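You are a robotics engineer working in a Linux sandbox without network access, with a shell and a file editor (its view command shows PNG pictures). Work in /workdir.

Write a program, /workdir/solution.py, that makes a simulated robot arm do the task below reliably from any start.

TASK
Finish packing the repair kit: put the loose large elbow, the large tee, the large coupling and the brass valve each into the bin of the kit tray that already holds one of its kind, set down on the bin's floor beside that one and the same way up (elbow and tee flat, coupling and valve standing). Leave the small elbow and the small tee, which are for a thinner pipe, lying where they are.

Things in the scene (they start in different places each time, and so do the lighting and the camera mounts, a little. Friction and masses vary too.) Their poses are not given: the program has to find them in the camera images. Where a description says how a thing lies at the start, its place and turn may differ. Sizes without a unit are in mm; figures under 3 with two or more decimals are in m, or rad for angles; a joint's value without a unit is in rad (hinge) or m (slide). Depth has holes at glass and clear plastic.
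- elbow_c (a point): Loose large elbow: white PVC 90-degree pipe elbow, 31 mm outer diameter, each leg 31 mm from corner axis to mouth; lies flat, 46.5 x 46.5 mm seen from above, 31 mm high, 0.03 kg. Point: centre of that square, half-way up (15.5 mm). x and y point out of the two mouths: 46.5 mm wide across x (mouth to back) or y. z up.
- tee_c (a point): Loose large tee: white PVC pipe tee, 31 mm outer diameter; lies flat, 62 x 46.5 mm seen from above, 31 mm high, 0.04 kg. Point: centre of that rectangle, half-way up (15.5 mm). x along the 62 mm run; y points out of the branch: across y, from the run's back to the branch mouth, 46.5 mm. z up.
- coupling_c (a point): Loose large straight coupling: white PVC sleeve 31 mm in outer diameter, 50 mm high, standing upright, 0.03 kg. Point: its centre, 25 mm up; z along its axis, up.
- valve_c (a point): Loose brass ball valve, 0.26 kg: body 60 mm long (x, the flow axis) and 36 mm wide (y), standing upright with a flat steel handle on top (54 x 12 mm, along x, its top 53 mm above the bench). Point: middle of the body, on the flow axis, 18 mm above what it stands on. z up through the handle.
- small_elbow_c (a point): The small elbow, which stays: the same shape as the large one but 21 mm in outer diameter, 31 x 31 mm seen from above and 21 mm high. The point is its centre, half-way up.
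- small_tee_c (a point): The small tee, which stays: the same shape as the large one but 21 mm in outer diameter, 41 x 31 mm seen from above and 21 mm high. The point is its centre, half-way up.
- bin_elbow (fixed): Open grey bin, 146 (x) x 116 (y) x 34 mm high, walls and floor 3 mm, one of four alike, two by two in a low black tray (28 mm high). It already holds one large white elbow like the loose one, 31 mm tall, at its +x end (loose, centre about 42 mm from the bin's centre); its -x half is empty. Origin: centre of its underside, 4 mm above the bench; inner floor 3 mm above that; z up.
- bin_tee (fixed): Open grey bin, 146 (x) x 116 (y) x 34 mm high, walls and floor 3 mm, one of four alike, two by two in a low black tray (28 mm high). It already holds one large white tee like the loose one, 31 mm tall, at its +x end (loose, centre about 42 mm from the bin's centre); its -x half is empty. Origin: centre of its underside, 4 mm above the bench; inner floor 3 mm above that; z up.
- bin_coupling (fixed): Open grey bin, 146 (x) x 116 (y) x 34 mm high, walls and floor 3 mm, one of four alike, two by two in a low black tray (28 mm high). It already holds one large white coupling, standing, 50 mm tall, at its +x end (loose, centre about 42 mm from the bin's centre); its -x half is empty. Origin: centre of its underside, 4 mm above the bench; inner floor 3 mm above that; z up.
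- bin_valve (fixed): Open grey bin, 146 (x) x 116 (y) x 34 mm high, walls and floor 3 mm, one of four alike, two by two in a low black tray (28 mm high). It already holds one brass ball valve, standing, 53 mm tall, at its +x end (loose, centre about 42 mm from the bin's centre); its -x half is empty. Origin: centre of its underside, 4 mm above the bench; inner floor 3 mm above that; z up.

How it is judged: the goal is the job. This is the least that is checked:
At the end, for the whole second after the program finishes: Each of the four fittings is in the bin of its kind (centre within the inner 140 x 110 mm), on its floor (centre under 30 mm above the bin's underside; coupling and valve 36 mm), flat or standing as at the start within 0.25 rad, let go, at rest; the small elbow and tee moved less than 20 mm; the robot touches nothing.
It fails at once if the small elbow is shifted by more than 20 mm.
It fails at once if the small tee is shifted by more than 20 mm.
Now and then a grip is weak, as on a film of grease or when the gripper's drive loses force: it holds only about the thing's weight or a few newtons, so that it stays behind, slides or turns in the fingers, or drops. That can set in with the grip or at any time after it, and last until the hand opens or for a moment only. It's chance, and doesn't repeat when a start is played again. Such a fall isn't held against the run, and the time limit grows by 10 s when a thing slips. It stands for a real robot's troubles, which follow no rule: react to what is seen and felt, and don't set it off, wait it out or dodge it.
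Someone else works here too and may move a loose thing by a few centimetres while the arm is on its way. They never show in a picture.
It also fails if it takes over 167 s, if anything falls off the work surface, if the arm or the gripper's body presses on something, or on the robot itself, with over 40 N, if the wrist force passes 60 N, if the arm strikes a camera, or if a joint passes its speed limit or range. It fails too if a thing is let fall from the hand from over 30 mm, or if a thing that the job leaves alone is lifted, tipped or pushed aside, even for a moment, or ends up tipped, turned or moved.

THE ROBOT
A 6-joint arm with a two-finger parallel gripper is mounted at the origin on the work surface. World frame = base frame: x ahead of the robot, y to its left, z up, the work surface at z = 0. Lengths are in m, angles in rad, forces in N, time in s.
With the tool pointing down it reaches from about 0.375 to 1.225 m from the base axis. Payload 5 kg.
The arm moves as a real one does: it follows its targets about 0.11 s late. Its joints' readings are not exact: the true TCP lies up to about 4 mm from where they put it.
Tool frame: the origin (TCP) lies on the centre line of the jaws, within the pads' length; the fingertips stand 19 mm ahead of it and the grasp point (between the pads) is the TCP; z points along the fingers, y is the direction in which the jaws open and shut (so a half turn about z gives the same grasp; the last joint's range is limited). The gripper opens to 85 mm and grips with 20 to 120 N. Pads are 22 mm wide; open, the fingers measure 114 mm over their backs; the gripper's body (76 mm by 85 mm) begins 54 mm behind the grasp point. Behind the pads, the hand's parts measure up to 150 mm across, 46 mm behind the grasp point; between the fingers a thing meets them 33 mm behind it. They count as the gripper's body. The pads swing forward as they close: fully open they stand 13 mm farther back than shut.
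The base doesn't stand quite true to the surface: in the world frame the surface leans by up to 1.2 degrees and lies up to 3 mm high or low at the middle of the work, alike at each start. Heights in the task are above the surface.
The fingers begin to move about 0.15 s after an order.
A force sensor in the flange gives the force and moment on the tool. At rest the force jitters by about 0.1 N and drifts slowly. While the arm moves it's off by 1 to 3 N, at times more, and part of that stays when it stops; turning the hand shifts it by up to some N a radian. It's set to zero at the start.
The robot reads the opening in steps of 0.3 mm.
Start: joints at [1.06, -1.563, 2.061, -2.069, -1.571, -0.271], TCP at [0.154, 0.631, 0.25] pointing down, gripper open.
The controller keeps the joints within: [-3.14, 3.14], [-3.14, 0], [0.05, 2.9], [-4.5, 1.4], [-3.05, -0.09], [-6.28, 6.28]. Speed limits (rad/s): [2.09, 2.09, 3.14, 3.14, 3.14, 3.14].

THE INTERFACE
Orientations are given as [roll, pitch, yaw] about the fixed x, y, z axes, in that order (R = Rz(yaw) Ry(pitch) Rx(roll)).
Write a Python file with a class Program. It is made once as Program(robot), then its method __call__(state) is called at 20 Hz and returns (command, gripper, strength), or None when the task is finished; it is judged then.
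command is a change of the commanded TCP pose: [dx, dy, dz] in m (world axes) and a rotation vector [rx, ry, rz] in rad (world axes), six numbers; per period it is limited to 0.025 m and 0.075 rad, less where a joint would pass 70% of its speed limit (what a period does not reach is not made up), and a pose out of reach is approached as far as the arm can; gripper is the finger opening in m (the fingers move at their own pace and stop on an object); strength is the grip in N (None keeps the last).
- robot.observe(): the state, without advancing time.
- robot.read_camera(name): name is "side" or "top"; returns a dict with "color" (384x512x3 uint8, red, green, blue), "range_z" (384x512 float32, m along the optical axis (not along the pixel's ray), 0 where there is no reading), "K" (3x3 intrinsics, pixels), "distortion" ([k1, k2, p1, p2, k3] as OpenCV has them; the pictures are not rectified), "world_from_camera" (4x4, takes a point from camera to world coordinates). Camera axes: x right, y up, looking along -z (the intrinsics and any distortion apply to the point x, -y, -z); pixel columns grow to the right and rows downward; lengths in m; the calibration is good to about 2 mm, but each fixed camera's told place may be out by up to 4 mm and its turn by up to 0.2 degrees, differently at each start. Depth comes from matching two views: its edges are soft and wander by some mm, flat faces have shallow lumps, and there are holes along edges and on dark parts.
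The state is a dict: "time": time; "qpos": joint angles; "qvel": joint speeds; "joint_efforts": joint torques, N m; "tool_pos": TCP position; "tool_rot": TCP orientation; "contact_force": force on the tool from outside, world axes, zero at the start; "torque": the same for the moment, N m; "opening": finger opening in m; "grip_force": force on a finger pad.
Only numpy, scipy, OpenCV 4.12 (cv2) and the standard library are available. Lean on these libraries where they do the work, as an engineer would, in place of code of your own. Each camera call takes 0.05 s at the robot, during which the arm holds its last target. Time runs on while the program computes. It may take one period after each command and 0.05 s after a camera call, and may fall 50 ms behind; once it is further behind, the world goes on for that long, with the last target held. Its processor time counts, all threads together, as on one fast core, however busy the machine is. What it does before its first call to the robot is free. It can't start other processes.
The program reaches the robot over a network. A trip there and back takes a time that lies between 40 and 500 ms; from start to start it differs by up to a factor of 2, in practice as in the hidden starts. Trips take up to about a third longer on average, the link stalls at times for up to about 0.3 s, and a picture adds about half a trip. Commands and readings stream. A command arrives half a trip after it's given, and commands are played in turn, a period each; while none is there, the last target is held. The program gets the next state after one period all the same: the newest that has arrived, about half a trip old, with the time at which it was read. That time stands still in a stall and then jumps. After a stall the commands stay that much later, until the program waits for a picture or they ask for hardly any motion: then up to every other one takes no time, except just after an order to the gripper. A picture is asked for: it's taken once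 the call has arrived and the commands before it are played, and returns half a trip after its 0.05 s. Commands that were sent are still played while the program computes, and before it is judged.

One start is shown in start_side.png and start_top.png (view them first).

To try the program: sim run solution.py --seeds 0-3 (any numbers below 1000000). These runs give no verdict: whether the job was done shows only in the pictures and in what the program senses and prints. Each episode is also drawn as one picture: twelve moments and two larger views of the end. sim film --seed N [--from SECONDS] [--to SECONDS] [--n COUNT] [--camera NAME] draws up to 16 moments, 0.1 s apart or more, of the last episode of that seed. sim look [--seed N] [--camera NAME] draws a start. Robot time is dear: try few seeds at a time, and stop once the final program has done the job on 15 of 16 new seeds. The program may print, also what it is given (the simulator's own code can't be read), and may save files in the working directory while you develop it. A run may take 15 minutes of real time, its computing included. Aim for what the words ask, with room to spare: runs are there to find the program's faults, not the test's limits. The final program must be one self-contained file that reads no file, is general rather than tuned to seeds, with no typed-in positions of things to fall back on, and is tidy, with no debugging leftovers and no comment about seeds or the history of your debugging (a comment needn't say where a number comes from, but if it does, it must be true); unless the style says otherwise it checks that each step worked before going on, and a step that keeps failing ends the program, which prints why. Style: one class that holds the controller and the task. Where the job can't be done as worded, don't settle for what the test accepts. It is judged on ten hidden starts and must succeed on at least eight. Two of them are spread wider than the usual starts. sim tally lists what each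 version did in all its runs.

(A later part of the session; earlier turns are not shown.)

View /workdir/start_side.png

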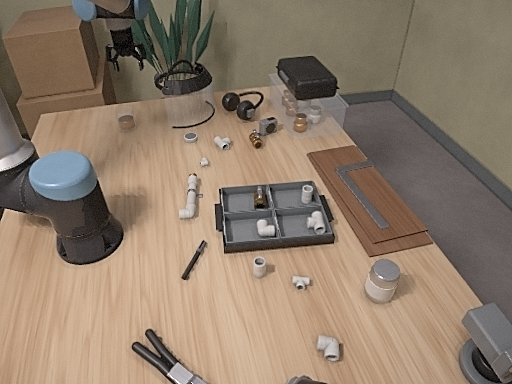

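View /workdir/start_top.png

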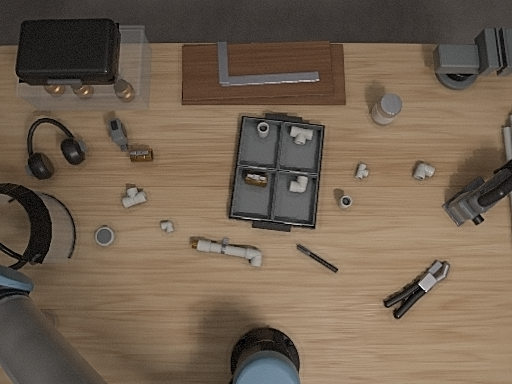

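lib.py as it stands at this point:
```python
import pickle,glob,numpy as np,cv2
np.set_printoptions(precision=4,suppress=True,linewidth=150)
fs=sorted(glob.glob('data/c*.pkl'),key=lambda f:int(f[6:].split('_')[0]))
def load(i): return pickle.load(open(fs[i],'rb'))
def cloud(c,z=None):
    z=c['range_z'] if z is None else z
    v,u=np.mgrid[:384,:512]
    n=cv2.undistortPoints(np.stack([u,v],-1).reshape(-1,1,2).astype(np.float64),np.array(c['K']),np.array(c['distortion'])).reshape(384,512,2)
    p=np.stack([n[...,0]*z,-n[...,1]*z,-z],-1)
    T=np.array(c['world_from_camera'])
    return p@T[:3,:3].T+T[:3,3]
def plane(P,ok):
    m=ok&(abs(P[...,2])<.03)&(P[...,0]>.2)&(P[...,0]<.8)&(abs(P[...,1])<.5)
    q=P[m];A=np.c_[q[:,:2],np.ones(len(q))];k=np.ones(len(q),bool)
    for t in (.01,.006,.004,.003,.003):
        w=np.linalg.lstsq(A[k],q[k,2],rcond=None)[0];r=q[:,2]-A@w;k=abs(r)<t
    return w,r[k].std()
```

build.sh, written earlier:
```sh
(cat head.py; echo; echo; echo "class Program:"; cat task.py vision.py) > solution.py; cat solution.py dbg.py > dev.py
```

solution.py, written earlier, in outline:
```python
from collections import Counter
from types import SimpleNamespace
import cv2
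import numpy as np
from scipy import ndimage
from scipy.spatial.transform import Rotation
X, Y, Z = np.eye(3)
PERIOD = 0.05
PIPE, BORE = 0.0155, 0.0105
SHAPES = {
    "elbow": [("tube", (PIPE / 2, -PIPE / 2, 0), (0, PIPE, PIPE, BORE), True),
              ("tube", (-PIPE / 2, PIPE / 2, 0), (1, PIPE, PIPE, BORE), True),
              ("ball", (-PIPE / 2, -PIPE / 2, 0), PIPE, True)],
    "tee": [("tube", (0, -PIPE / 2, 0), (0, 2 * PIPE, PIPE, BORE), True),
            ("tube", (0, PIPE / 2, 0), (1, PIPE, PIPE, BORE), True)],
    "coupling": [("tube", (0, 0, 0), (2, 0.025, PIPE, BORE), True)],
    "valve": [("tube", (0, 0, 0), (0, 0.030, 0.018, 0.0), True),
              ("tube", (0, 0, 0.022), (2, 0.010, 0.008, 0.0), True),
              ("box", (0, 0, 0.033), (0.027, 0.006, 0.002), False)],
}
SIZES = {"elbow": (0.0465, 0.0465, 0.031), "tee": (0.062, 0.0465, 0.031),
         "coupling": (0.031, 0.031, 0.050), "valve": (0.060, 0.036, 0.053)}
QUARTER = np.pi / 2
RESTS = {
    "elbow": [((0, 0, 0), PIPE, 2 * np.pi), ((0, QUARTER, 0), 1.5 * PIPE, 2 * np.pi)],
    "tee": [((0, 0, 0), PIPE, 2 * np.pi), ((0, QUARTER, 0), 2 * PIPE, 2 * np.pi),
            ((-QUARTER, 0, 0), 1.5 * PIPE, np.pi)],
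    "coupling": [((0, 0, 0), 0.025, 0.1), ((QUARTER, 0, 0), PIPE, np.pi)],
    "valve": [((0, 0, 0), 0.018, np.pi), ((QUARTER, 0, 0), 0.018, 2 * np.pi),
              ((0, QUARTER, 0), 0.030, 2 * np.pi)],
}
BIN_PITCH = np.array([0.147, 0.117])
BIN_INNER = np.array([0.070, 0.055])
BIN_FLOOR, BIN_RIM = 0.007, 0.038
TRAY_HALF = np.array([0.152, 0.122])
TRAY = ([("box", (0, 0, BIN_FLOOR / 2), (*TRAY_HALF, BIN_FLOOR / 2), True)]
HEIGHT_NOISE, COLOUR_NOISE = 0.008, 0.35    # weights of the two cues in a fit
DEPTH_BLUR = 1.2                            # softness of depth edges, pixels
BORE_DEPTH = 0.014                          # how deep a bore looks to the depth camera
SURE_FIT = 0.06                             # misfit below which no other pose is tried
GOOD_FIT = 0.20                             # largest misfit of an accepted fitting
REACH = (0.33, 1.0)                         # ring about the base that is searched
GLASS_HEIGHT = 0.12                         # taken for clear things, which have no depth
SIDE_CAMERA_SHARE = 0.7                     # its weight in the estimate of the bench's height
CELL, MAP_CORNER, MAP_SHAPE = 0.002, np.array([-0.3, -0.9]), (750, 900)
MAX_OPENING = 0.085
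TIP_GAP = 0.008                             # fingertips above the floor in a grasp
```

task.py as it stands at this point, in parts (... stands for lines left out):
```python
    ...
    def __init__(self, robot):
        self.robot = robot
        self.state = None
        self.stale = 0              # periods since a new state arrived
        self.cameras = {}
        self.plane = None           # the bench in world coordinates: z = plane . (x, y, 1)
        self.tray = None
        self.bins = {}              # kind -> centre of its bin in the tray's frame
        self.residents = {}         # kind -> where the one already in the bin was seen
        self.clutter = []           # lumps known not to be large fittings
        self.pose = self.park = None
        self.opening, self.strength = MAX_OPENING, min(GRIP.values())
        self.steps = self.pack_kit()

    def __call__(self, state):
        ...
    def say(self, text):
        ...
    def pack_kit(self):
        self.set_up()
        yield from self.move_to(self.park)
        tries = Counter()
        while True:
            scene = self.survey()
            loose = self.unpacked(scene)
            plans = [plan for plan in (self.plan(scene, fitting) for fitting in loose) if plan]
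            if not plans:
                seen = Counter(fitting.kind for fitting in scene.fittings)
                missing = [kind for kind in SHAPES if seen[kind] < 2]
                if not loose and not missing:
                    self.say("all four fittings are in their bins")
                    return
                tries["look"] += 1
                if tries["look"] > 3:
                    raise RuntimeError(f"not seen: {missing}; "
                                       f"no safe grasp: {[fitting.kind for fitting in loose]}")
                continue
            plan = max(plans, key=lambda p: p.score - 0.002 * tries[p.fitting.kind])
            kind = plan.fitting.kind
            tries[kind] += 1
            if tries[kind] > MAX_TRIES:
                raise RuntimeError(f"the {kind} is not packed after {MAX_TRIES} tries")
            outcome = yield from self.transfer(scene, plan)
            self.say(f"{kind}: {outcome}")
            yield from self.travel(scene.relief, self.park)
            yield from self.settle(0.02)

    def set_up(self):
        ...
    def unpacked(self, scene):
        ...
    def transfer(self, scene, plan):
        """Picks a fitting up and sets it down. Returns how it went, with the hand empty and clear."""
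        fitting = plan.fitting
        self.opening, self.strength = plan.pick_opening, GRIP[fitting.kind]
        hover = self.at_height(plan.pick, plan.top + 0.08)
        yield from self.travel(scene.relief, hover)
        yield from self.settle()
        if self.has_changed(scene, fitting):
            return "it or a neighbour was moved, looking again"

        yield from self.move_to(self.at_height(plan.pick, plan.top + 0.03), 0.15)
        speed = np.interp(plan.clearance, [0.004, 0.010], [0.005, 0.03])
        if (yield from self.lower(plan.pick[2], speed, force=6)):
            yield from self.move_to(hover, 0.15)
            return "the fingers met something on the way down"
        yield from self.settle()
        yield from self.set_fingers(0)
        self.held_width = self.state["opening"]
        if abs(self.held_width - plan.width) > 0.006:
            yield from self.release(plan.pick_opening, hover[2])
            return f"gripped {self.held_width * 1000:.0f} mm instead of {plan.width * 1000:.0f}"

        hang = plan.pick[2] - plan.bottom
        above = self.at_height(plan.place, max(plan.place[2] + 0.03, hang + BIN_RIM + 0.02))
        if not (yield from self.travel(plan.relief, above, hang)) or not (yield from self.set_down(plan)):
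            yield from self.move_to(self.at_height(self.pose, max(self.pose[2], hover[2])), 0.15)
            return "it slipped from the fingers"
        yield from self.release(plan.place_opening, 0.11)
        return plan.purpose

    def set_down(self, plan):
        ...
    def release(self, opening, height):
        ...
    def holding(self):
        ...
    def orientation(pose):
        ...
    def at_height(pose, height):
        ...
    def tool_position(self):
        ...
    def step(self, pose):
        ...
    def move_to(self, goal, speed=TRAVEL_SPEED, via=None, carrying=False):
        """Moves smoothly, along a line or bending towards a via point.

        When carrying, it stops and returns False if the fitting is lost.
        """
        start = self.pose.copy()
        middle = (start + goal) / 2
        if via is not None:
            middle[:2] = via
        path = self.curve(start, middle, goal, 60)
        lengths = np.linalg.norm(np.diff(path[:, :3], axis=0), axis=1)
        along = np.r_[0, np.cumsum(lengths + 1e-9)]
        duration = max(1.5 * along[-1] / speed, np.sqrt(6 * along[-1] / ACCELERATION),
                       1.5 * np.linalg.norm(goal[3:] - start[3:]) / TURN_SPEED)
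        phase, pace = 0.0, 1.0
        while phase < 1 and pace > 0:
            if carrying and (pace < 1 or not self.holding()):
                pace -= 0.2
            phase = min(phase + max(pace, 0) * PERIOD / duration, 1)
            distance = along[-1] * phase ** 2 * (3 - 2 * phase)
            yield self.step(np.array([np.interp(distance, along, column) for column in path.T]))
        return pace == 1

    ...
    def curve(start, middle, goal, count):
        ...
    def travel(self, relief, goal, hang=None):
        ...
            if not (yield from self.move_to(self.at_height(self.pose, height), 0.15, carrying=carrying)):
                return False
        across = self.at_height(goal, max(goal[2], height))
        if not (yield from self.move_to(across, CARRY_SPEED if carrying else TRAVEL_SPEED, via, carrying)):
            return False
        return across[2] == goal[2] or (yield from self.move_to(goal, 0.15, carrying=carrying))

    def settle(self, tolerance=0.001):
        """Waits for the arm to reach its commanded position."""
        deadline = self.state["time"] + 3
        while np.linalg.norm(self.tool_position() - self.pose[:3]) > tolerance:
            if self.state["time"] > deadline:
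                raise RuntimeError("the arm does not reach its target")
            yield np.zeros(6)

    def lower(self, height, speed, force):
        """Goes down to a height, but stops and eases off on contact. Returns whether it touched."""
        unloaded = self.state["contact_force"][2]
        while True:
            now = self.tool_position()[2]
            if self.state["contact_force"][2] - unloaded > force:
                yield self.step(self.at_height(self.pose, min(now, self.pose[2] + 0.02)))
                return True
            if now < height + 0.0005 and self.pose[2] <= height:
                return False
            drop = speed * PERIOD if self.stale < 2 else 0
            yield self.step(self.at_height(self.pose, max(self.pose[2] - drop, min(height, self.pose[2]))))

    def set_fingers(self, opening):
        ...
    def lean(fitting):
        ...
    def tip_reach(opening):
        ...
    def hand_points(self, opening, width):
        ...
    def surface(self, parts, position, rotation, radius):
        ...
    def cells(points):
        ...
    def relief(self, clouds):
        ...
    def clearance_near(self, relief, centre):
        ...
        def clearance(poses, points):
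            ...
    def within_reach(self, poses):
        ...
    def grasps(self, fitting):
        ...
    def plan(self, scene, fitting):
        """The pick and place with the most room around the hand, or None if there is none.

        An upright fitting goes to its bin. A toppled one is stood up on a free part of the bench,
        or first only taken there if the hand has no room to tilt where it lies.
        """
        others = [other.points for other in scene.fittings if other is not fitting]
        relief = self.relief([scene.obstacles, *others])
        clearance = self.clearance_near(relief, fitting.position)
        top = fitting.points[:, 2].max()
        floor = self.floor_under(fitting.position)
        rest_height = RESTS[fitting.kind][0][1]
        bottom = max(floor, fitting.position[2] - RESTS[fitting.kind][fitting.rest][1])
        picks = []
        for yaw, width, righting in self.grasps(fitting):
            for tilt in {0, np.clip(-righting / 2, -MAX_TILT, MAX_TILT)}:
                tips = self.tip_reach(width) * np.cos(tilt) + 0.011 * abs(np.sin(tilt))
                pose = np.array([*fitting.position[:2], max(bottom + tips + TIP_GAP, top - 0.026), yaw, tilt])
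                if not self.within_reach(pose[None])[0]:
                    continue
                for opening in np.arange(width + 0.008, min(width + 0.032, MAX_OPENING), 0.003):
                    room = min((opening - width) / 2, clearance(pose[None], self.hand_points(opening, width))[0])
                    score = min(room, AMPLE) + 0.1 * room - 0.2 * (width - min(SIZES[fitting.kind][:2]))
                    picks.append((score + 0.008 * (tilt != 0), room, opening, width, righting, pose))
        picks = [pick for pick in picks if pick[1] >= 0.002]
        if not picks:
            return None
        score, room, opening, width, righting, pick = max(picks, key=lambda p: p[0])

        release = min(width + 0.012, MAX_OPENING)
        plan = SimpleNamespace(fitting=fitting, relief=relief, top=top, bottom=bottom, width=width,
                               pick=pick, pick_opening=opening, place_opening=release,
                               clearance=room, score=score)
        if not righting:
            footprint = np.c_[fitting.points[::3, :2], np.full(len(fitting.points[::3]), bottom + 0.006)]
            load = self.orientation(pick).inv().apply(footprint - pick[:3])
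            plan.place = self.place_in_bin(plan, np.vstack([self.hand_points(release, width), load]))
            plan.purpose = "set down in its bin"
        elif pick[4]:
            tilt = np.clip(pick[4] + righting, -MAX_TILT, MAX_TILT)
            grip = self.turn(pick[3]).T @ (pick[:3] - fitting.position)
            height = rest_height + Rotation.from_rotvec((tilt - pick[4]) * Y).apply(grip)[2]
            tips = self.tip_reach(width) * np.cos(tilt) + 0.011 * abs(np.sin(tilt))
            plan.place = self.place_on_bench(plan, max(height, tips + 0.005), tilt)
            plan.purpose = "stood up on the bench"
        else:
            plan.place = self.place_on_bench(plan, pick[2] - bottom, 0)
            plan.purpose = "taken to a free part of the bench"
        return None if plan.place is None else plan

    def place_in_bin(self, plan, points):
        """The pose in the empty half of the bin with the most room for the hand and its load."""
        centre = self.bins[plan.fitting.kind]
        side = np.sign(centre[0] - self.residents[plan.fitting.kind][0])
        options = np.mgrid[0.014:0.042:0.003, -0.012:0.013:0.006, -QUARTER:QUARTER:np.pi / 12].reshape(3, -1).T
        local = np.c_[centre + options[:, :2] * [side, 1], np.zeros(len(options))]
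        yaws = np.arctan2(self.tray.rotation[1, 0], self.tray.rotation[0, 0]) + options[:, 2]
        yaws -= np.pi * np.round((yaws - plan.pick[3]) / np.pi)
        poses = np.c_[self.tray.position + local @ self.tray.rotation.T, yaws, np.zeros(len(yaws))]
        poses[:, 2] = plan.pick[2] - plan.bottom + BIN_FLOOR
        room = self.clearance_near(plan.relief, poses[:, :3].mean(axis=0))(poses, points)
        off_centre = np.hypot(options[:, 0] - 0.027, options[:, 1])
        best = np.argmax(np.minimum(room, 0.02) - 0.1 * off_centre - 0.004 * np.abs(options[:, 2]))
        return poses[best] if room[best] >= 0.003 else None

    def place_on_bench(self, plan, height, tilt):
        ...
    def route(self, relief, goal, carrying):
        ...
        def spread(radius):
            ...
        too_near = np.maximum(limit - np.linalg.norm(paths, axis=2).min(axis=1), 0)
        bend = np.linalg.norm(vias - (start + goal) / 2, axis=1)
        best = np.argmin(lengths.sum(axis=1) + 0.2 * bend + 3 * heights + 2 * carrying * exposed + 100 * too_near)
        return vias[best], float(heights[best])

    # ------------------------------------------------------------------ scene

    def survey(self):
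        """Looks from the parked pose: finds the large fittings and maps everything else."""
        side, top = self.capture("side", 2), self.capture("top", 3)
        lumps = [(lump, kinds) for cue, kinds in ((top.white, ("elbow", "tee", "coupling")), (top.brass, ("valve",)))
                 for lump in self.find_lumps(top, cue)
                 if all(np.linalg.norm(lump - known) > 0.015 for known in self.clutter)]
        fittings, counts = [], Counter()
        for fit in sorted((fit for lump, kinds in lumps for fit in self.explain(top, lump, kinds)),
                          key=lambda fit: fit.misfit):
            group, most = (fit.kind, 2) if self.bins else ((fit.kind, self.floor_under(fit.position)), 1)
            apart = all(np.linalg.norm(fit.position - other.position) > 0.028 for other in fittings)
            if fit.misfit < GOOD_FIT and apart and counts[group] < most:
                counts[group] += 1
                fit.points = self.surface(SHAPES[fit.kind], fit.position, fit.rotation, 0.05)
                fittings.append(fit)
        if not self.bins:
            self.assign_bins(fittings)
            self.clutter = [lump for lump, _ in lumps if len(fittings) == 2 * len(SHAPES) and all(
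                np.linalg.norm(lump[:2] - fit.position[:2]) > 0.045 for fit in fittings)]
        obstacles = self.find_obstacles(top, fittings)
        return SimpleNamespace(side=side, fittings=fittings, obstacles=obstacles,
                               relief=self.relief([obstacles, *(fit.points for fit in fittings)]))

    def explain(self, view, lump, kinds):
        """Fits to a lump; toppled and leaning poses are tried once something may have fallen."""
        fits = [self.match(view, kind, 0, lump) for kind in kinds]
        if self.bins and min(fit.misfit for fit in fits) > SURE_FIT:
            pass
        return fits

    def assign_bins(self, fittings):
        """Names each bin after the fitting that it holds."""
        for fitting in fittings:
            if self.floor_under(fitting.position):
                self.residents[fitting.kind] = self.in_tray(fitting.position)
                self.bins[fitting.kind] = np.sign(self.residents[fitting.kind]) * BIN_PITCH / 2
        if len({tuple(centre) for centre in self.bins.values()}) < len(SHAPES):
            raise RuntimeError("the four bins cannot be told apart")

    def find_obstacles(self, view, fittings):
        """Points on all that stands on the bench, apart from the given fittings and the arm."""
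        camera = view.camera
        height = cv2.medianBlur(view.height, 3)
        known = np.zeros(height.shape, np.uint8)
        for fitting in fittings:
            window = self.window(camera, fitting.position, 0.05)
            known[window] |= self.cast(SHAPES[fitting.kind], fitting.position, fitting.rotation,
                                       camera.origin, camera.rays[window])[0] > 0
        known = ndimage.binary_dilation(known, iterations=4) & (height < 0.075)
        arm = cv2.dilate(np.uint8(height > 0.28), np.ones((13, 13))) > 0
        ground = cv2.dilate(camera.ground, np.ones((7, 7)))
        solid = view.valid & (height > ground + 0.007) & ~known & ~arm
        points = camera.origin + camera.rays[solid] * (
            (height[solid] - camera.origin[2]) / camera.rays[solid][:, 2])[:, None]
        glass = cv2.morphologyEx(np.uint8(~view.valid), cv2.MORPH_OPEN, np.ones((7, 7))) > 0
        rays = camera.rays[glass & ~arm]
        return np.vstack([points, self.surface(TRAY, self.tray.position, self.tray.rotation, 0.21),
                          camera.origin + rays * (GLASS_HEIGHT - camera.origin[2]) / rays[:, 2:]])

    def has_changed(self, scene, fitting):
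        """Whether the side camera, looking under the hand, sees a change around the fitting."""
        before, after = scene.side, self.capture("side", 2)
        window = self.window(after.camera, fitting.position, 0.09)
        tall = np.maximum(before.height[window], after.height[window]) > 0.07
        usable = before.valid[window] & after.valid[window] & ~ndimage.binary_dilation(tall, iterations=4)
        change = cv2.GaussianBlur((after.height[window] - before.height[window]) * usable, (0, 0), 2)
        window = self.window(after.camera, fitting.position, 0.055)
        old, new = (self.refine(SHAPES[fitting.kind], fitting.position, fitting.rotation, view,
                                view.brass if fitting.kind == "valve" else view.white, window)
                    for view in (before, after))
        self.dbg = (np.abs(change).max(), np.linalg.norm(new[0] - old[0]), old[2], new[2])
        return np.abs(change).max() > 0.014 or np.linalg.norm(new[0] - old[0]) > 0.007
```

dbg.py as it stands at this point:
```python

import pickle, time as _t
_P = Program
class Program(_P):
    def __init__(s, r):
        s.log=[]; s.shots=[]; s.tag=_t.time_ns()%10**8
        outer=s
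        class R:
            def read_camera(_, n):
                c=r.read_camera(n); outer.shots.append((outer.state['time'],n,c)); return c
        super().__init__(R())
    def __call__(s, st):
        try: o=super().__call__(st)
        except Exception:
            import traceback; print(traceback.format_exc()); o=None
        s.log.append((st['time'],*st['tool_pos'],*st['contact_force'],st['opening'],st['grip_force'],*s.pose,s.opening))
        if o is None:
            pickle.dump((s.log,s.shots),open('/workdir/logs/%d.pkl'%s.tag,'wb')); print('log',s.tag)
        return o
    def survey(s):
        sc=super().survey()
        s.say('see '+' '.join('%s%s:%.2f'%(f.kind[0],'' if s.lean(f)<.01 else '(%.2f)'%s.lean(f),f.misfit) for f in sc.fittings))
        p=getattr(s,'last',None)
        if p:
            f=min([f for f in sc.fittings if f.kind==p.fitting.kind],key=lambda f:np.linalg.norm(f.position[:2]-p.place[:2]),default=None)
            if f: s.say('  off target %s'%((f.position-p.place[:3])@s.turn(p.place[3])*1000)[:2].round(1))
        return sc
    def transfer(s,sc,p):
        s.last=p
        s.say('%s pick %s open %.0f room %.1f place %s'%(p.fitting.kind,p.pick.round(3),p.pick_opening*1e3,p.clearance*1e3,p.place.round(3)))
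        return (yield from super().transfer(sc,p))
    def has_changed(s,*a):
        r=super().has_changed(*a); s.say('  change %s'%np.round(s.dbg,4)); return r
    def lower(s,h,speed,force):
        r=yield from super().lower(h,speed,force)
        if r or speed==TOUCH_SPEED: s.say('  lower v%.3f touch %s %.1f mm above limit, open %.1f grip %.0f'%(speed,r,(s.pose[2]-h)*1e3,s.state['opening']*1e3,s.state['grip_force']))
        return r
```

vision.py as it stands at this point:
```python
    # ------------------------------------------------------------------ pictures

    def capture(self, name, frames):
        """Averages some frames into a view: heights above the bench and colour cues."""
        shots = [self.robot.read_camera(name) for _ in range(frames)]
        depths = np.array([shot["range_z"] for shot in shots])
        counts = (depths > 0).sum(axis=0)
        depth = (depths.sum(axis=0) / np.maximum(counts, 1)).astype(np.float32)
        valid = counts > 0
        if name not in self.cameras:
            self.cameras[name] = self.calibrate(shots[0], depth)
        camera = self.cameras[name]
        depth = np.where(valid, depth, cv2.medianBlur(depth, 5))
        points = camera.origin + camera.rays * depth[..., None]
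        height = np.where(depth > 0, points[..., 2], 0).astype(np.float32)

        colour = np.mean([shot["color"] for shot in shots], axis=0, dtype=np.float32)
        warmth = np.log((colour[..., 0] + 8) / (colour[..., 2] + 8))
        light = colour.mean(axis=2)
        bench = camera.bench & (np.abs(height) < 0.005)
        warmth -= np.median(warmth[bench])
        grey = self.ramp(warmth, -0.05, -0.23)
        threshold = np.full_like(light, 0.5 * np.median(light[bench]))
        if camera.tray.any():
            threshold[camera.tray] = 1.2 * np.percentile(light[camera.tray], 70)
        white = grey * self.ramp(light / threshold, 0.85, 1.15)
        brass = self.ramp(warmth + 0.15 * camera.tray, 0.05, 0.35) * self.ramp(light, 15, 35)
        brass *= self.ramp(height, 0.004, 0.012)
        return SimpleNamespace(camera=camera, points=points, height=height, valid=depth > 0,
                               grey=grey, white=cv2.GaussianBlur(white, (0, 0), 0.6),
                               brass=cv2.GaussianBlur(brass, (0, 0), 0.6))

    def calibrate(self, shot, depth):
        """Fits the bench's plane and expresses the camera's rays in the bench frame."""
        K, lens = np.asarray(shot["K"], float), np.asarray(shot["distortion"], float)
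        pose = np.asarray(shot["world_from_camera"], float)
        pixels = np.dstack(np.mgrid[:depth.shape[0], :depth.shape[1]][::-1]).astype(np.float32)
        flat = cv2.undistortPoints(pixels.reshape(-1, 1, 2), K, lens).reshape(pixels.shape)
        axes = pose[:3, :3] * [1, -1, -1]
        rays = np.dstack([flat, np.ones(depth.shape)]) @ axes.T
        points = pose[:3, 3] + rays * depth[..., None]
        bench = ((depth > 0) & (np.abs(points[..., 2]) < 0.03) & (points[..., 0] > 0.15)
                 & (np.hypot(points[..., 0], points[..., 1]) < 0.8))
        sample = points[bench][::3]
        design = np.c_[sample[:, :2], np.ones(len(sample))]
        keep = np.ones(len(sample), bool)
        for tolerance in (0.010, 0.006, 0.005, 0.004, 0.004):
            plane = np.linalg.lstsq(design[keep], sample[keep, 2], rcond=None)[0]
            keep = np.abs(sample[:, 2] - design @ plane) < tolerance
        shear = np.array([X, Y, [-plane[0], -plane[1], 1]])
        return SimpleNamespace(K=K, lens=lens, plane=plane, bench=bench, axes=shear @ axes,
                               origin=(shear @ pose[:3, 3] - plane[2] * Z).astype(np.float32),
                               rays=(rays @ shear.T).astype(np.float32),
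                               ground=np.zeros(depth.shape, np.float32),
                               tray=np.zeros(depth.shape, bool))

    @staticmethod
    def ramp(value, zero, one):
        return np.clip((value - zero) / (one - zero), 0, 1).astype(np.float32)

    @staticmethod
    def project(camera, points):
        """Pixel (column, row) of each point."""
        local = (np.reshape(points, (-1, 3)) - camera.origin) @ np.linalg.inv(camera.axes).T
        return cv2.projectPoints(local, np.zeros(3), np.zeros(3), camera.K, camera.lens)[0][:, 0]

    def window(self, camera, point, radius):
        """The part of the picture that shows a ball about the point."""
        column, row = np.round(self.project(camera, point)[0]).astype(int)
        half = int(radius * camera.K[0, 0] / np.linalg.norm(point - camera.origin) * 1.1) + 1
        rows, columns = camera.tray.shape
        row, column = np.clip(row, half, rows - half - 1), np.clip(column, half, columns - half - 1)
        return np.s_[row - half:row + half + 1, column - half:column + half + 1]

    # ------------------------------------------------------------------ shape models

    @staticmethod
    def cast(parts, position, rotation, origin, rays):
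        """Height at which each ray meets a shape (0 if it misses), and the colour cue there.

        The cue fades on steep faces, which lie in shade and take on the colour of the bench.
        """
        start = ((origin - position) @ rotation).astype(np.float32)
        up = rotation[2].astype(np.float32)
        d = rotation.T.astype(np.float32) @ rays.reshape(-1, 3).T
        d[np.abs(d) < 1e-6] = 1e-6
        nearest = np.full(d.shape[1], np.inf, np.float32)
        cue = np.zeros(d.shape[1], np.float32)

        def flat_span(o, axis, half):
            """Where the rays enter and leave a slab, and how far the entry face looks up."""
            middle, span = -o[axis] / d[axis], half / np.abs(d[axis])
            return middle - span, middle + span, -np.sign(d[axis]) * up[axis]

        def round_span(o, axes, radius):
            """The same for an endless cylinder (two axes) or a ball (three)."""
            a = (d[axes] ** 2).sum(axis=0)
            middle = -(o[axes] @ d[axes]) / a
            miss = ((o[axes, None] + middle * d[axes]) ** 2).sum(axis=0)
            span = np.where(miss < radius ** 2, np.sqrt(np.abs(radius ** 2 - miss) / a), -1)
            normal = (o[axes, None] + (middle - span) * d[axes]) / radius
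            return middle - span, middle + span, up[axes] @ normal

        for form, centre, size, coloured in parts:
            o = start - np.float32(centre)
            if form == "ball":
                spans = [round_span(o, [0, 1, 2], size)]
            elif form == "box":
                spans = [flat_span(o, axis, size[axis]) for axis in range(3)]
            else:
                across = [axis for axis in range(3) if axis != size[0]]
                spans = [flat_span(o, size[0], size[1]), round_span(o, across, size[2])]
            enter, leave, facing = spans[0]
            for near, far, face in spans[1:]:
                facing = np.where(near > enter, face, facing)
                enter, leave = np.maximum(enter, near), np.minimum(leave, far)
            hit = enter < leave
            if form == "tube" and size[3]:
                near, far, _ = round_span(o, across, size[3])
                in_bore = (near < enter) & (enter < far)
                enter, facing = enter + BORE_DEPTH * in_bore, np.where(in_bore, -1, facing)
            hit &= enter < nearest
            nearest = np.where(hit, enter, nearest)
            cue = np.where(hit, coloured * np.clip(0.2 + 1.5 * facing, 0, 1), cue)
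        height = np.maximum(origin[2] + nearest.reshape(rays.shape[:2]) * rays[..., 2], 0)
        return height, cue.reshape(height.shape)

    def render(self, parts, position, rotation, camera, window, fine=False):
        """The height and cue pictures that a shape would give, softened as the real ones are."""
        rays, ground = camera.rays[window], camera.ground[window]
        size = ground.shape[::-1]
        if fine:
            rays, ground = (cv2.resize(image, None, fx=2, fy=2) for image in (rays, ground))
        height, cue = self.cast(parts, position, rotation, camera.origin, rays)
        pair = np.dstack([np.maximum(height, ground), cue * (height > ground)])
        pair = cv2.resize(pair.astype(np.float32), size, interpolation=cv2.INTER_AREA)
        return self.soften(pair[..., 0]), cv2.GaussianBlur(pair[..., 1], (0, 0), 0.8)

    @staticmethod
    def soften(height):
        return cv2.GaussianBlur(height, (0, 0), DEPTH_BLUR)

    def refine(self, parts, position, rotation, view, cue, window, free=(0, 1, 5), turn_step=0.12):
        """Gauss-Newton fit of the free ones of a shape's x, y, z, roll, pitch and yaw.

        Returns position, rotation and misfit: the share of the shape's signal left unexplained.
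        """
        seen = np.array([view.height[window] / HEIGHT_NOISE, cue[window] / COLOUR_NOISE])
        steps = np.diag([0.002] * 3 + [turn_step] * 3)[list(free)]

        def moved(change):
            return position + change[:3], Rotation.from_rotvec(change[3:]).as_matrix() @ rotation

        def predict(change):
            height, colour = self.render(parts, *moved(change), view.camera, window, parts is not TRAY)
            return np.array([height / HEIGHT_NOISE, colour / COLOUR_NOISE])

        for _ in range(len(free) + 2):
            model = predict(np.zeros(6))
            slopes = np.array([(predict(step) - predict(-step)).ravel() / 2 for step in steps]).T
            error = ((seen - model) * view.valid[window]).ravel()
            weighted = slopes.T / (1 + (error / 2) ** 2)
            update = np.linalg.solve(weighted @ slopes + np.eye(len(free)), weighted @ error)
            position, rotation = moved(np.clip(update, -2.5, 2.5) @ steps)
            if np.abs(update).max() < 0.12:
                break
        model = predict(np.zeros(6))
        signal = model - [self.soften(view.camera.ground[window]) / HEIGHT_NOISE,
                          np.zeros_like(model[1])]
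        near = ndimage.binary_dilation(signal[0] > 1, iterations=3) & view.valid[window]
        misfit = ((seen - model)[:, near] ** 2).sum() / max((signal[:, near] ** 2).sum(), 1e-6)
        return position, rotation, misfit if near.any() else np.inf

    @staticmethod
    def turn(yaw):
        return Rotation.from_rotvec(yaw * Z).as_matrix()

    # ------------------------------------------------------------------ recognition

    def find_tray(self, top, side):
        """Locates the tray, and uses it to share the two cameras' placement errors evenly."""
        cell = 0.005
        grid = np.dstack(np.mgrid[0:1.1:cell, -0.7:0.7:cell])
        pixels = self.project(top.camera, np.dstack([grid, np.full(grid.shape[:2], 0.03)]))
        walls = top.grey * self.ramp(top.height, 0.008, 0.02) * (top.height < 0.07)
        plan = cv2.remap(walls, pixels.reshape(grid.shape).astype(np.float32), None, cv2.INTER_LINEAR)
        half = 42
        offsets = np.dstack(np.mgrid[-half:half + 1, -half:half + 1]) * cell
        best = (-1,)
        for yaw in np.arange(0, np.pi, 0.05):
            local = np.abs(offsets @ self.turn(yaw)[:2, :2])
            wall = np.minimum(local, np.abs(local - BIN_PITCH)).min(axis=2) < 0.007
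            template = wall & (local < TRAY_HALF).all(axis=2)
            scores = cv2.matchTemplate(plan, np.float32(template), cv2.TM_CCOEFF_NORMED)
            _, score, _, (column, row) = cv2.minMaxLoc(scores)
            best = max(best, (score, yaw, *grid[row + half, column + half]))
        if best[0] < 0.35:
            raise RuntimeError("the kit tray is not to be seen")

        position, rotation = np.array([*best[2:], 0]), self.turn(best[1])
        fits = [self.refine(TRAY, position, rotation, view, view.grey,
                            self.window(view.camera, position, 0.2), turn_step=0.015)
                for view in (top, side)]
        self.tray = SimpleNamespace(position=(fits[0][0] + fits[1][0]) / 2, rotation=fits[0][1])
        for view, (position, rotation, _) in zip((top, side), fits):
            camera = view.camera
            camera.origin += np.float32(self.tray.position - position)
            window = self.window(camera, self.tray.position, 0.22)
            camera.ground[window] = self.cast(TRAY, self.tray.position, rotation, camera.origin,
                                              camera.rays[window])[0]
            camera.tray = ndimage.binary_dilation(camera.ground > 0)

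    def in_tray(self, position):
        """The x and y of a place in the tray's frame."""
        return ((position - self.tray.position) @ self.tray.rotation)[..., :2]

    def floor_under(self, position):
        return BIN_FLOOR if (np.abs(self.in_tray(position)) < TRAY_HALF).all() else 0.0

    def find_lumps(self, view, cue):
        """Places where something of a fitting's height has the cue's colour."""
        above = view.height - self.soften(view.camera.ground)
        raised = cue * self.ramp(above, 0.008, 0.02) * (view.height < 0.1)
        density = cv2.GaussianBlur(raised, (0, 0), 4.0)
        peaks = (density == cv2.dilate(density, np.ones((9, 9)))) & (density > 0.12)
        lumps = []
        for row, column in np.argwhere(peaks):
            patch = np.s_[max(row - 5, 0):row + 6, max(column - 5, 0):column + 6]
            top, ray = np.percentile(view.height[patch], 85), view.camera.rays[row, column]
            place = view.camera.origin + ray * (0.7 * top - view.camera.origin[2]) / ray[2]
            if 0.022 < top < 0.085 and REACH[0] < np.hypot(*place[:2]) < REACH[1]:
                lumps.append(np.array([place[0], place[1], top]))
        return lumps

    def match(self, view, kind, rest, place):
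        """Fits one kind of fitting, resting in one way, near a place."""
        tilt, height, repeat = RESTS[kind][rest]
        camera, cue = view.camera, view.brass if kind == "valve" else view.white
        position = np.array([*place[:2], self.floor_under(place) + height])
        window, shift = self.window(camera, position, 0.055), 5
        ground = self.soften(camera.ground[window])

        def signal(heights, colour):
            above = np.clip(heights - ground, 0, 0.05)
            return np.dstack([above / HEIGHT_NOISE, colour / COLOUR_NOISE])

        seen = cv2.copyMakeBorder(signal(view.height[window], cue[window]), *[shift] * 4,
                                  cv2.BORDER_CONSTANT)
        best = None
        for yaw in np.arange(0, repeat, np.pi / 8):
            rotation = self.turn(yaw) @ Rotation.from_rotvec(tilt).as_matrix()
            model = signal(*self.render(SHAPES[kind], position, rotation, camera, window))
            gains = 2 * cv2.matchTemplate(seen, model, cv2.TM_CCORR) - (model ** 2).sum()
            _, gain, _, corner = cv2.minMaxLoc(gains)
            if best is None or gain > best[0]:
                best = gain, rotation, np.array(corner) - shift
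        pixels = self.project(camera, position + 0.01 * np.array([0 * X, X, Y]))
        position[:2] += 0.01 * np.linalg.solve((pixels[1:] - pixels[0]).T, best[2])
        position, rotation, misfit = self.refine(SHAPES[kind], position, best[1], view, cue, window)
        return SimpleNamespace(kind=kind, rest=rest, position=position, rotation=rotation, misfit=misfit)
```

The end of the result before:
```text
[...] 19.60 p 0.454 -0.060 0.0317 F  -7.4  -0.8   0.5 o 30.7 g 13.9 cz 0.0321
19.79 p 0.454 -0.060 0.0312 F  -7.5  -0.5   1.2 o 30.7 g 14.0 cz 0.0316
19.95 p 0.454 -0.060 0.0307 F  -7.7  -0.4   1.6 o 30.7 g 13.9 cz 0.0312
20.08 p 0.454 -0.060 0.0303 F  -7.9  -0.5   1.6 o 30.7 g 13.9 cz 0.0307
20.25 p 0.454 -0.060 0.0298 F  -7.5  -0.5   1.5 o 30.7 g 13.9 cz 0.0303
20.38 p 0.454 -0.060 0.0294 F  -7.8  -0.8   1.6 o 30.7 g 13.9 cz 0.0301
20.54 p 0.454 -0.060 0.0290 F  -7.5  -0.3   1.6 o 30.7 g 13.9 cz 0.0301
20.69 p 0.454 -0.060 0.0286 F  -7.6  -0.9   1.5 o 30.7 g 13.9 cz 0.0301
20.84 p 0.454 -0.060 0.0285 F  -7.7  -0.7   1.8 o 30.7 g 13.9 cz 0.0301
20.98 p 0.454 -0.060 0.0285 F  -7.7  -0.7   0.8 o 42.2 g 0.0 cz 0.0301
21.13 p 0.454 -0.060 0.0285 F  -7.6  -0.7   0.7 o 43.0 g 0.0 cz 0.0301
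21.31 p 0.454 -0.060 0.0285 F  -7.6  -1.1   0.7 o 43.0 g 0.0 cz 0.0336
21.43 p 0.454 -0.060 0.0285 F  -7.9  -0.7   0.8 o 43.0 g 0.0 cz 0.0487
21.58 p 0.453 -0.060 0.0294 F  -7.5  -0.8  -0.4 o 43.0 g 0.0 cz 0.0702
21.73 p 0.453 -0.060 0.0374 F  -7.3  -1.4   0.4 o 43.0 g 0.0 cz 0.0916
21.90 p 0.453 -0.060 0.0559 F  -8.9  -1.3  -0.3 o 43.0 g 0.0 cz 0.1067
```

```bash
cd /workdir; rm logs/87554244.pkl; python3 - <<'E'
s=open('task.py').read()
def rep(a,b):
    global s
    assert s.count(a)==1,(s.count(a),a)
    s=s.replace(a,b)
def between(a,b,t):
    global s
    i=s.index(a);j=s.index(b,i) if b else len(s);s=s[:i]+t+s[j:]
rep("        self.clutter = []  ","        self.known = []             # fittings expected to be where they were last seen\n        self.clutter = []  ")
rep("        self.pose = self.park = None\n","        self.pose = self.park = None\n        self.held_width = 0.0\n")
rep("            outcome = yield from self.transfer(scene, plan)\n","            self.known = [fitting for fitting in self.known if fitting is not plan.fitting]\n            outcome = yield from self.transfer(scene, plan)\n")
rep("""            loose = self.unpacked(scene)
""","""            loose = self.unpacked(scene) if self.bins else []
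""")
rep("if not loose and not missing:","if self.bins and not loose and not missing:")
rep("        hover = self.at_height(plan.pick, plan.top + 0.08)\n","""        sight = scene.side.camera.origin - fitting.position
        hover = self.at_height(plan.pick, plan.top + 0.02 + 0.065 * sight[2] / np.hypot(*sight[:2]))
""")
rep("""                       1.5 * np.linalg.norm(goal[3:] - start[3:]) / TURN_SPEED)""","""                       1.5 * max(abs(yaw), abs(yaw - swing), 1.7 * np.hypot(yaw / 2, tilt)) / TURN_SPEED)""")
rep("        duration = max(","""        yaw, tilt = goal[3:] - start[3:]
        swing = np.arctan2(goal[1], goal[0]) - np.arctan2(start[1], start[0])
        duration = max(""")
rep("along = np.r_[0, np.cumsum(lengths + 1e-9)]","along = np.r_[0, np.cumsum(lengths + 1e-9)]")
between("    def settle","    def lower",'''    def settle(self, tolerance=0.001):
        """Waits for the arm to reach its commanded pose, and makes up for commands cut short."""
        for _ in range(5):
            deadline = self.state["time"] + 1.5
            while self.state["time"] < deadline:
                shift = self.pose[:3] - self.tool_position()
                turn = self.orientation(self.pose) * Rotation.from_euler("xyz", self.state["tool_rot"]).inv()
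                if np.linalg.norm(shift) < tolerance and turn.magnitude() < 20 * tolerance:
                    return
                yield np.zeros(6)
            if np.linalg.norm(self.state["contact_force"]) > 20:
                break
            yield np.r_[shift, turn.as_rotvec()]
        raise RuntimeError("the arm does not reach its target")

''')
rep("""        top = fitting.points[:, 2].max()
        floor = self.floor_under(fitting.position)
        rest_height = RESTS[fitting.kind][0][1]
        bottom = max(floor, fitting.position[2] - RESTS[fitting.kind][fitting.rest][1])
""","""        top = fitting.points[:, 2].max()
        underside = self.surface(SHAPES[fitting.kind], Z, fitting.rotation * [[1], [-1], [-1]], 0.05)
        bottom = max(self.floor_under(fitting.position), fitting.position[2] + 1 - underside[:, 2].max())
        rest_height = RESTS[fitting.kind][0][1]
""")
rep("np.minimum(room, 0.02) - 0.1 * off_centre - 0.004 * np.abs(options[:, 2])","np.minimum(room, 0.016) - 0.1 * off_centre - 0.007 * np.abs(options[:, 2])")
between("    def survey","    def find_obstacles",'''    def survey(self):
        """Looks from the parked pose: finds the large fittings and maps everything else."""
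        side, top = self.capture("side", 2), self.capture("top", 3)
        fittings = []
        for old in self.known:
            new = self.fit(top, old.kind, old.position, old.rotation, old.free)
            if new.misfit < GOOD_FIT and np.linalg.norm(new.position - old.position) < 0.008:
                fittings.append(new)
        while len(fittings) < 2 * len(SHAPES):
            found = self.search(self.without(top, fittings), fittings)
            if not found:
                break
            fittings += found
        for fitting in fittings:
            if not self.floor_under(fitting.position):
                second = self.fit(side, fitting.kind, fitting.position, fitting.rotation)
                if second.misfit < 0.1 and np.linalg.norm(second.position - fitting.position) < 0.01:
                    fitting.position += 0.4 * (second.position - fitting.position)
            fitting.points = self.surface(SHAPES[fitting.kind], fitting.position, fitting.rotation, 0.05)
        if not self.bins:
            self.assign_bins(top, fittings)
        self.known = fittings if self.bins else []
        obstacles = self.find_obstacles(top, fittings)
        return SimpleNamespace(side=side, fittings=fittings, obstacles=obstacles,
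                               relief=self.relief([obstacles, *(fitting.points for fitting in fittings)]))

    def search(self, view, known):
        """The best fits to the lumps in a view, up to two of each kind along with the known ones.

        Until the bins are named, one of each kind is sought in the tray and one on the bench.
        """
        def group(fitting):
            return fitting.kind if self.bins else (fitting.kind, self.floor_under(fitting.position))

        wanted = [kind for kind in SHAPES if sum(fitting.kind == kind for fitting in known) < 2]
        fits = []
        for kind in wanted:
            for lump in self.find_lumps(view, self.cue(view, kind)):
                if all(np.linalg.norm(lump - other) > 0.015 for other in self.clutter):
                    fits.append(self.explain(view, kind, lump))
        found, counts = [], Counter(map(group, known))
        for fit in sorted(fits, key=lambda fit: fit.misfit):
            apart = all(np.linalg.norm(fit.position - other.position) > 0.025 for other in known + found)
            if fit.misfit < GOOD_FIT and apart and counts[group(fit)] < (2 if self.bins else 1):
                counts[group(fit)] += 1
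                found.append(fit)
        return found

    def explain(self, view, kind, lump):
        """Fits a kind to a lump. Once things have been handled, it may be toppled or leaning."""
        upright = self.match(view, kind, RESTS[kind][0], lump)
        if not self.bins or upright.misfit < SURE_FIT:
            return upright
        resting = [upright] + [self.match(view, kind, rest, lump) for rest in RESTS[kind][1:]]
        leaning = [self.fit(view, kind, fit.position, fit.rotation, range(6)) for fit in resting]
        return min(resting + leaning, key=lambda fit: fit.misfit * (1.3 if len(fit.free) == 6 else 1)
                   + 0.015 * (len(fit.free) == 6))

    def assign_bins(self, view, fittings):
        """Names each bin after the fitting that it holds, and notes the lumps that are clutter."""
        residents = {fitting.kind: self.in_tray(fitting.position) for fitting in fittings
                     if self.floor_under(fitting.position)}
        corners = {tuple(np.sign(place)) for place in residents.values()}
        if len(fittings) == 2 * len(SHAPES) and len(corners) == len(SHAPES):
            self.residents = residents
            self.bins = {kind: np.sign(place) * BIN_PITCH / 2 for kind, place in residents.items()}
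            rest = self.without(view, fittings)
            self.clutter = [lump for cue in (rest.white, rest.brass) for lump in self.find_lumps(rest, cue)
                            if not self.floor_under(lump)]

    def silhouettes(self, camera, fittings, margin):
        """The pixels that the fittings cover, widened by a margin."""
        covered = np.zeros(camera.tray.shape, bool)
        for fitting in fittings:
            window = self.window(camera, fitting.position, 0.05)
            covered[window] |= self.cast(SHAPES[fitting.kind], fitting.position, fitting.rotation,
                                         camera.origin, camera.rays[window])[0] > 0
        return ndimage.binary_dilation(covered, iterations=margin)

    def without(self, view, fittings):
        """The view with some fittings blanked out."""
        keep = ~self.silhouettes(view.camera, fittings, 2)
        return SimpleNamespace(camera=view.camera, valid=view.valid & keep, white=view.white * keep,
                               brass=view.brass * keep, height=np.where(keep, view.height, view.camera.ground))

''')
between("        known = np.zeros(height.shape","        arm = ","        known = self.silhouettes(camera, fittings, 4) & (height < 0.075)\n")
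between("        window = self.window(after.camera, fitting.position, 0.09)",None,'''        tall = np.maximum(before.height, after.height) > max(0.07, fitting.points[:, 2].max() + 0.015)
        usable = before.valid & after.valid & ~ndimage.binary_dilation(tall, iterations=3)
        window = self.window(after.camera, fitting.position, 0.09)
        change = cv2.GaussianBlur(((after.height - before.height) * usable)[window], (0, 0), 2)
        before.valid = after.valid = usable
        old, new = (self.fit(view, fitting.kind, fitting.position, fitting.rotation) for view in (before, after))
        shift = np.linalg.norm(new.position - old.position)
        self.dbg = (np.abs(change).max(), shift, old.misfit, new.misfit, usable[self.silhouettes(after.camera, [fitting], 1)].mean())
        return np.abs(change).max() > 0.014 or shift > 0.007

''')
open('task.py','w').write(s)
s=open('vision.py').read()
rep("    def match(self, view, kind, rest, place):",'''    @staticmethod
    def cue(view, kind):
        return view.brass if kind == "valve" else view.white

    def fit(self, view, kind, position, rotation, free=(0, 1, 5)):
        """Fits a fitting from a nearby pose."""
        position, rotation, misfit = self.refine(SHAPES[kind], position, rotation, view, self.cue(view, kind),
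                                                 self.window(view.camera, position, 0.055), free)
        return SimpleNamespace(kind=kind, position=position, rotation=rotation, misfit=misfit, free=free)

    def match(self, view, kind, rest, place):''')
rep("RESTS[kind][rest]","rest")
rep('view.camera, view.brass if kind == "valve" else view.white','view.camera, self.cue(view, kind)')
between("        position, rotation, misfit = self.refine(SHAPES[kind], position, best[1]",None,"        return self.fit(view, kind, position, best[1])\n")
rep("""        points = camera.origin + camera.rays * depth[..., None]
        height = np.where(depth > 0, points[..., 2], 0).astype(np.float32)""","""        height = np.where(depth > 0, camera.origin[2] + camera.rays[..., 2] * depth, 0).astype(np.float32)""")
rep("points=points, ","")
rep("0.022 < top < 0.085","0.024 < top < 0.1")
open('vision.py','w').write(s)
s=open('dbg.py').read()
rep("outer.shots.append((outer.state['time'],n,c)); return c","outer.shots.append((outer.state['time'],n,dict(c,range_z=(c['range_z']*1e4).astype(np.uint16)))); return c")
rep("pickle.dump((s.log,s.shots),open('/workdir/logs/%d.pkl'%s.tag,'wb'));","pickle.dump((s.log,s.shots[:50]),open('/workdir/logs/%d.pkl'%s.tag,'wb')); pickle.dump(s.shots[50:100],open('/workdir/logs/%db.pkl'%s.tag,'wb'));")
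rep("np.round(s.dbg,4)","' '.join('%.4f'%v for v in s.dbg)")
open('dbg.py','w').write(s)
E
sh build.sh; cat > off2.py <<'E'
from lib import *
import time,solution
from solution import *
cv2.setNumThreads(1)
class R:
    def __init__(s,d): s.d=d;s.i=0
    def read_camera(s,n): s.i+=1;return s.d[n][s.i%3]
for i in range(12):
    d=load(i);p=solution.Program(R(d));p.state=d['st'];p.set_up();p.pose=p.park.copy();t=time.process_time();sc=p.survey();t1=time.process_time();sc=p.survey();t2=time.process_time()
    print(i,len(sc.fittings),len(p.clutter),'%.2f %.2f'%(t1-t,t2-t1),[p.plan(sc,f) is not None for f in p.unpacked(sc)])
    top=p.capture('top',3);o=[]
    for f in sc.fittings:
        v=p.without(top,[g for g in sc.fittings if g is not f]);solution.SURE_FIT=0
        e=p.explain(v,f.kind,f.position);r=[p.match(v,f.kind,k,f.position) for k in RESTS[f.kind]];l=p.fit(v,f.kind,r[0].position,r[0].rotation,range(6))
        o.append('%s %s 6d %.3f lean %.2f dz %.0f%s'%(f.kind[0],'/'.join('%.3f'%k.misfit for k in r),l.misfit,p.lean(l),(l.position-f.position)[2]*1e3,' WRONG' if p.lean(e)>.01 else ''))
    print('   ',' | '.join(o))
    v=p.without(top,sc.fittings)
    import types
    dens=[l for l in p.find_lumps(types.SimpleNamespace(camera=v.camera,height=v.height*1.3),v.white) if l[2]<.04 and abs(l[1])<.55]
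    print('    decoys',sorted((round(float(p.explain(v,k,l).misfit),2),k,round(l[2]/1.3*1e3)) for l in dens for k in ('elbow','tee','coupling'))[:4])
E
OMP_NUM_THREADS=1 OPENBLAS_NUM_THREADS=1 python3 off2.py
```

```text
0 8 13 2.09 0.18 [True, True, True, True]
    e 0.024/0.158 6d 0.022 lean 0.16 dz 0 | t 0.025/0.354/0.192 6d 0.024 lean 0.03 dz -1 | v 0.026/0.222/0.267 6d 0.024 lean 0.11 dz 0 | t 0.049/0.315/0.184 6d 0.046 lean 0.06 dz -3 | v 0.051/0.264/0.263 6d 0.050 lean 0.08 dz -3 | e 0.054/0.160 6d 0.049 lean 0.21 dz -0 | c 0.061/0.276 6d 0.049 lean 0.05 dz -7 | c 0.064/0.271 6d 0.063 lean 0.03 dz -6
    decoys [(0.1, 'elbow', 19), (0.12, 'elbow', 19), (0.14, 'tee', 19), (0.18, 'coupling', 19)]
1 8 16 2.17 0.17 [True, True, True, True]
    t 0.018/0.325/0.196 6d 0.014 lean 0.12 dz -1 | e 0.023/0.160 6d 0.020 lean 0.09 dz -3 | v 0.033/0.212/0.256 6d 0.028 lean 0.06 dz -1 | v 0.033/0.248/0.282 6d 0.028 lean 0.10 dz -1 | e 0.052/0.187 6d 0.050 lean 0.06 dz -2 | c 0.057/0.227 6d 0.050 lean 0.10 dz -5 | t 0.065/0.340/0.192 6d 0.045 lean 0.32 dz -5 | c 0.095/0.285 6d 0.082 lean 0.11 dz -9
    decoys [(0.1, 'elbow', 19), (0.13, 'elbow', 20), (0.14, 'elbow', 29), (0.15, 'coupling', 19)]
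2 8 16 2.22 0.18 [True, True, True, True]
    e 0.020/0.176 6d 0.020 lean 0.09 dz -1 | t 0.027/0.342/0.200 6d 0.024 lean 0.05 dz -2 | v 0.031/0.215/0.198 6d 0.030 lean 0.03 dz -1 | v 0.069/0.246/0.265 6d 0.058 lean 0.08 dz -6 | t 0.073/0.319/0.222 6d 0.055 lean 0.11 dz -4 | e 0.075/0.189 6d 0.070 lean 0.41 dz -3 | c 0.090/0.362 6d 0.041 lean 0.14 dz -7 WRONG | c 0.095/0.363 6d 0.103 lean 0.05 dz -6
    decoys [(0.1, 'elbow', 21), (0.13, 'elbow', 19), (0.14, 'tee', 21), (0.18, 'coupling', 21)]
3 8 8 1.36 0.17 [True, True, True, True]
    t 0.018/0.324/0.216 6d 0.018 lean 0.03 dz -1 | v 0.039/0.296/0.248 6d 0.034 lean 0.06 dz 1 | e 0.040/0.177 6d 0.039 lean 0.09 dz -0 | v 0.044/0.242/0.248 6d 0.038 lean 0.09 dz -1 | e 0.052/0.190 6d 0.031 lean 0.35 dz -3 | t 0.053/0.248/0.188 6d 0.054 lean 0.02 dz -0 | c 0.067/0.251 6d 0.053 lean 0.08 dz -8 | c 0.075/0.268 6d 0.070 lean 0.05 dz -7
    decoys [(0.2, 'coupling', 24), (0.23, 'elbow', 24), (0.25, 'tee', 24)]
4 8 16 2.22 0.19 [True, True, True, True]
    e 0.018/0.183 6d 0.015 lean 0.12 dz -2 | v 0.034/0.213/0.301 6d 0.033 lean 0.02 dz 0 | t 0.037/0.307/0.205 6d 0.025 lean 0.21 dz -2 | t 0.040/0.325/0.176 6d 0.036 lean 0.14 dz -2 | e 0.054/0.208 6d 0.050 lean 0.23 dz -3 | v 0.064/0.293/0.306 6d 0.062 lean 0.10 dz -3 | c 0.084/0.247 6d 0.090 lean 0.02 dz -3 | c 0.098/0.313 6d 0.086 lean 0.05 dz -6
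    decoys [(0.12, 'elbow', 19), (0.14, 'tee', 19), (0.17, 'tee', 19), (0.19, 'elbow', 19)]
5 8 10 1.74 0.19 [True, True, True, True]
    e 0.024/0.173 6d 0.025 lean 0.03 dz -0 | v 0.027/0.238/0.243 6d 0.027 lean 0.03 dz -1 | v 0.041/0.237/0.220 6d 0.035 lean 0.07 dz 1 | t 0.068/0.364/0.220 6d 0.053 lean 0.40 dz -5 | t 0.075/0.347/0.218 6d 0.074 lean 0.06 dz -2 | c 0.076/0.320 6d 0.069 lean 0.01 dz -5 | e 0.083/0.149 6d 0.086 lean 0.05 dz -2 | c 0.087/0.199 6d 0.094 lean 0.05 dz -3
    decoys [(0.11, 'elbow', 19), (0.17, 'tee', 19), (0.18, 'coupling', 19), (0.24, 'elbow', 22)]
6 8 13 2.13 0.18 [True, True, True, True]
    t 0.020/0.312/0.199 6d 0.015 lean 0.09 dz -2 | e 0.025/0.138 6d 0.025 lean 0.07 dz -0 | e 0.046/0.187 6d 0.041 lean 0.04 dz -3 | v 0.046/0.278/0.285 6d 0.049 lean 0.02 dz -1 | v 0.060/0.253/0.257 6d 0.058 lean 0.07 dz -3 | c 0.071/0.322 6d 0.074 lean 0.08 dz -2 | t 0.082/0.334/0.238 6d 0.073 lean 0.07 dz -4 | c 0.094/0.190 6d 0.090 lean 0.15 dz -6
    decoys [(0.1, 'elbow', 22), (0.18, 'coupling', 22), (0.2, 'tee', 22), (0.22, 'elbow', 23)]
7 8 12 1.92 0.15 [True, True, True, True]
    t 0.021/0.324/0.190 6d 0.020 lean 0.07 dz -1 | e 0.039/0.161 6d 0.037 lean 0.12 dz -0 | e 0.043/0.199 6d 0.027 lean 0.29 dz -4 | v 0.046/0.297/0.296 6d 0.047 lean 0.04 dz -2 | t 0.072/0.338/0.187 6d 0.060 lean 0.22 dz -4 | v 0.074/0.291/0.298 6d 0.077 lean 0.04 dz -2 | c 0.074/0.320 6d 0.066 lean 0.09 dz -5 | c 0.111/0.182 6d 0.121 lean 0.14 dz -8
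    decoys [(0.14, 'elbow', 20), (0.22, 'elbow', 24), (0.23, 'coupling', 20), (0.23, 'tee', 20)]
8 8 9 1.76 0.18 [True, True, True, True]
    t 0.027/0.324/0.239 6d 0.027 lean 0.04 dz -1 | e 0.034/0.174 6d 0.028 lean 0.18 dz -2 | v 0.035/0.265/0.287 6d 0.033 lean 0.05 dz 1 | v 0.043/0.236/0.277 6d 0.041 lean 0.02 dz -3 | t 0.067/0.296/0.207 6d 0.068 lean 0.07 dz -2 | c 0.068/0.237 6d 0.063 lean 0.11 dz -5 | c 0.085/0.348 6d 0.061 lean 0.08 dz -6 | e 0.114/0.189 6d 0.103 lean 0.47 dz -4
    decoys [(0.09, 'elbow', 19), (0.14, 'tee', 19), (0.15, 'coupling', 19), (0.16, 'elbow', 30)]
9 8 13 1.95 0.17 [True, True, True, True]
    v 0.030/0.247/0.279 6d 0.024 lean 0.11 dz -3 | v 0.032/0.231/0.268 6d 0.030 lean 0.04 dz -1 | e 0.032/0.170 6d 0.022 lean 0.03 dz -4 | t 0.050/0.368/0.250 6d 0.036 lean 0.01 dz -5 | t 0.060/0.299/0.180 6d 0.054 lean 0.09 dz -3 | e 0.065/0.169 6d 0.057 lean 0.31 dz -2 | c 0.070/0.286 6d 0.066 lean 0.08 dz -5 | c 0.094/0.262 6d 0.087 lean 0.12 dz -2
    decoys [(0.13, 'elbow', 18), (0.15, 'elbow', 18), (0.16, 'tee', 18), (0.19, 'elbow', 19)]
10 8 10 1.63 0.16 [True, True, True, True]
    v 0.029/0.225/0.285 6d 0.025 lean 0.04 dz 0 | e 0.030/0.168 6d 0.028 lean 0.15 dz 0 | e 0.034/0.163 6d 0.027 lean 0.10 dz -4 | t 0.038/0.333/0.201 6d 0.036 lean 0.08 dz -2 | c 0.044/0.280 6d 0.041 lean 0.05 dz -5 | v 0.048/0.273/0.244 6d 0.042 lean 0.10 dz -0 | t 0.054/0.350/0.289 6d 0.035 lean 0.14 dz -5 | c 0.064/0.297 6d 0.056 lean 0.06 dz -7
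    decoys [(0.17, 'elbow', 28), (0.19, 'tee', 28), (0.22, 'coupling', 28), (0.23, 'coupling', 23)]
11 8 15 2.27 0.17 [True, True, True, True]
    e 0.025/0.201 6d 0.024 lean 0.04 dz -2 | t 0.033/0.323/0.165 6d 0.030 lean 0.15 dz -1 | e 0.036/0.129 6d 0.034 lean 0.05 dz 0 | v 0.039/0.240/0.215 6d 0.037 lean 0.07 dz -1 | t 0.043/0.339/0.184 6d 0.035 lean 0.19 dz -3 | v 0.052/0.241/0.264 6d 0.046 lean 0.07 dz -3 | c 0.063/0.309 6d 0.063 lean 0.04 dz -2 | c 0.134/0.248 6d 0.129 lean 0.14 dz -9
    decoys [(0.08, 'elbow', 19), (0.13, 'coupling', 19), (0.13, 'tee', 19), (0.22, 'elbow', 24)]
```

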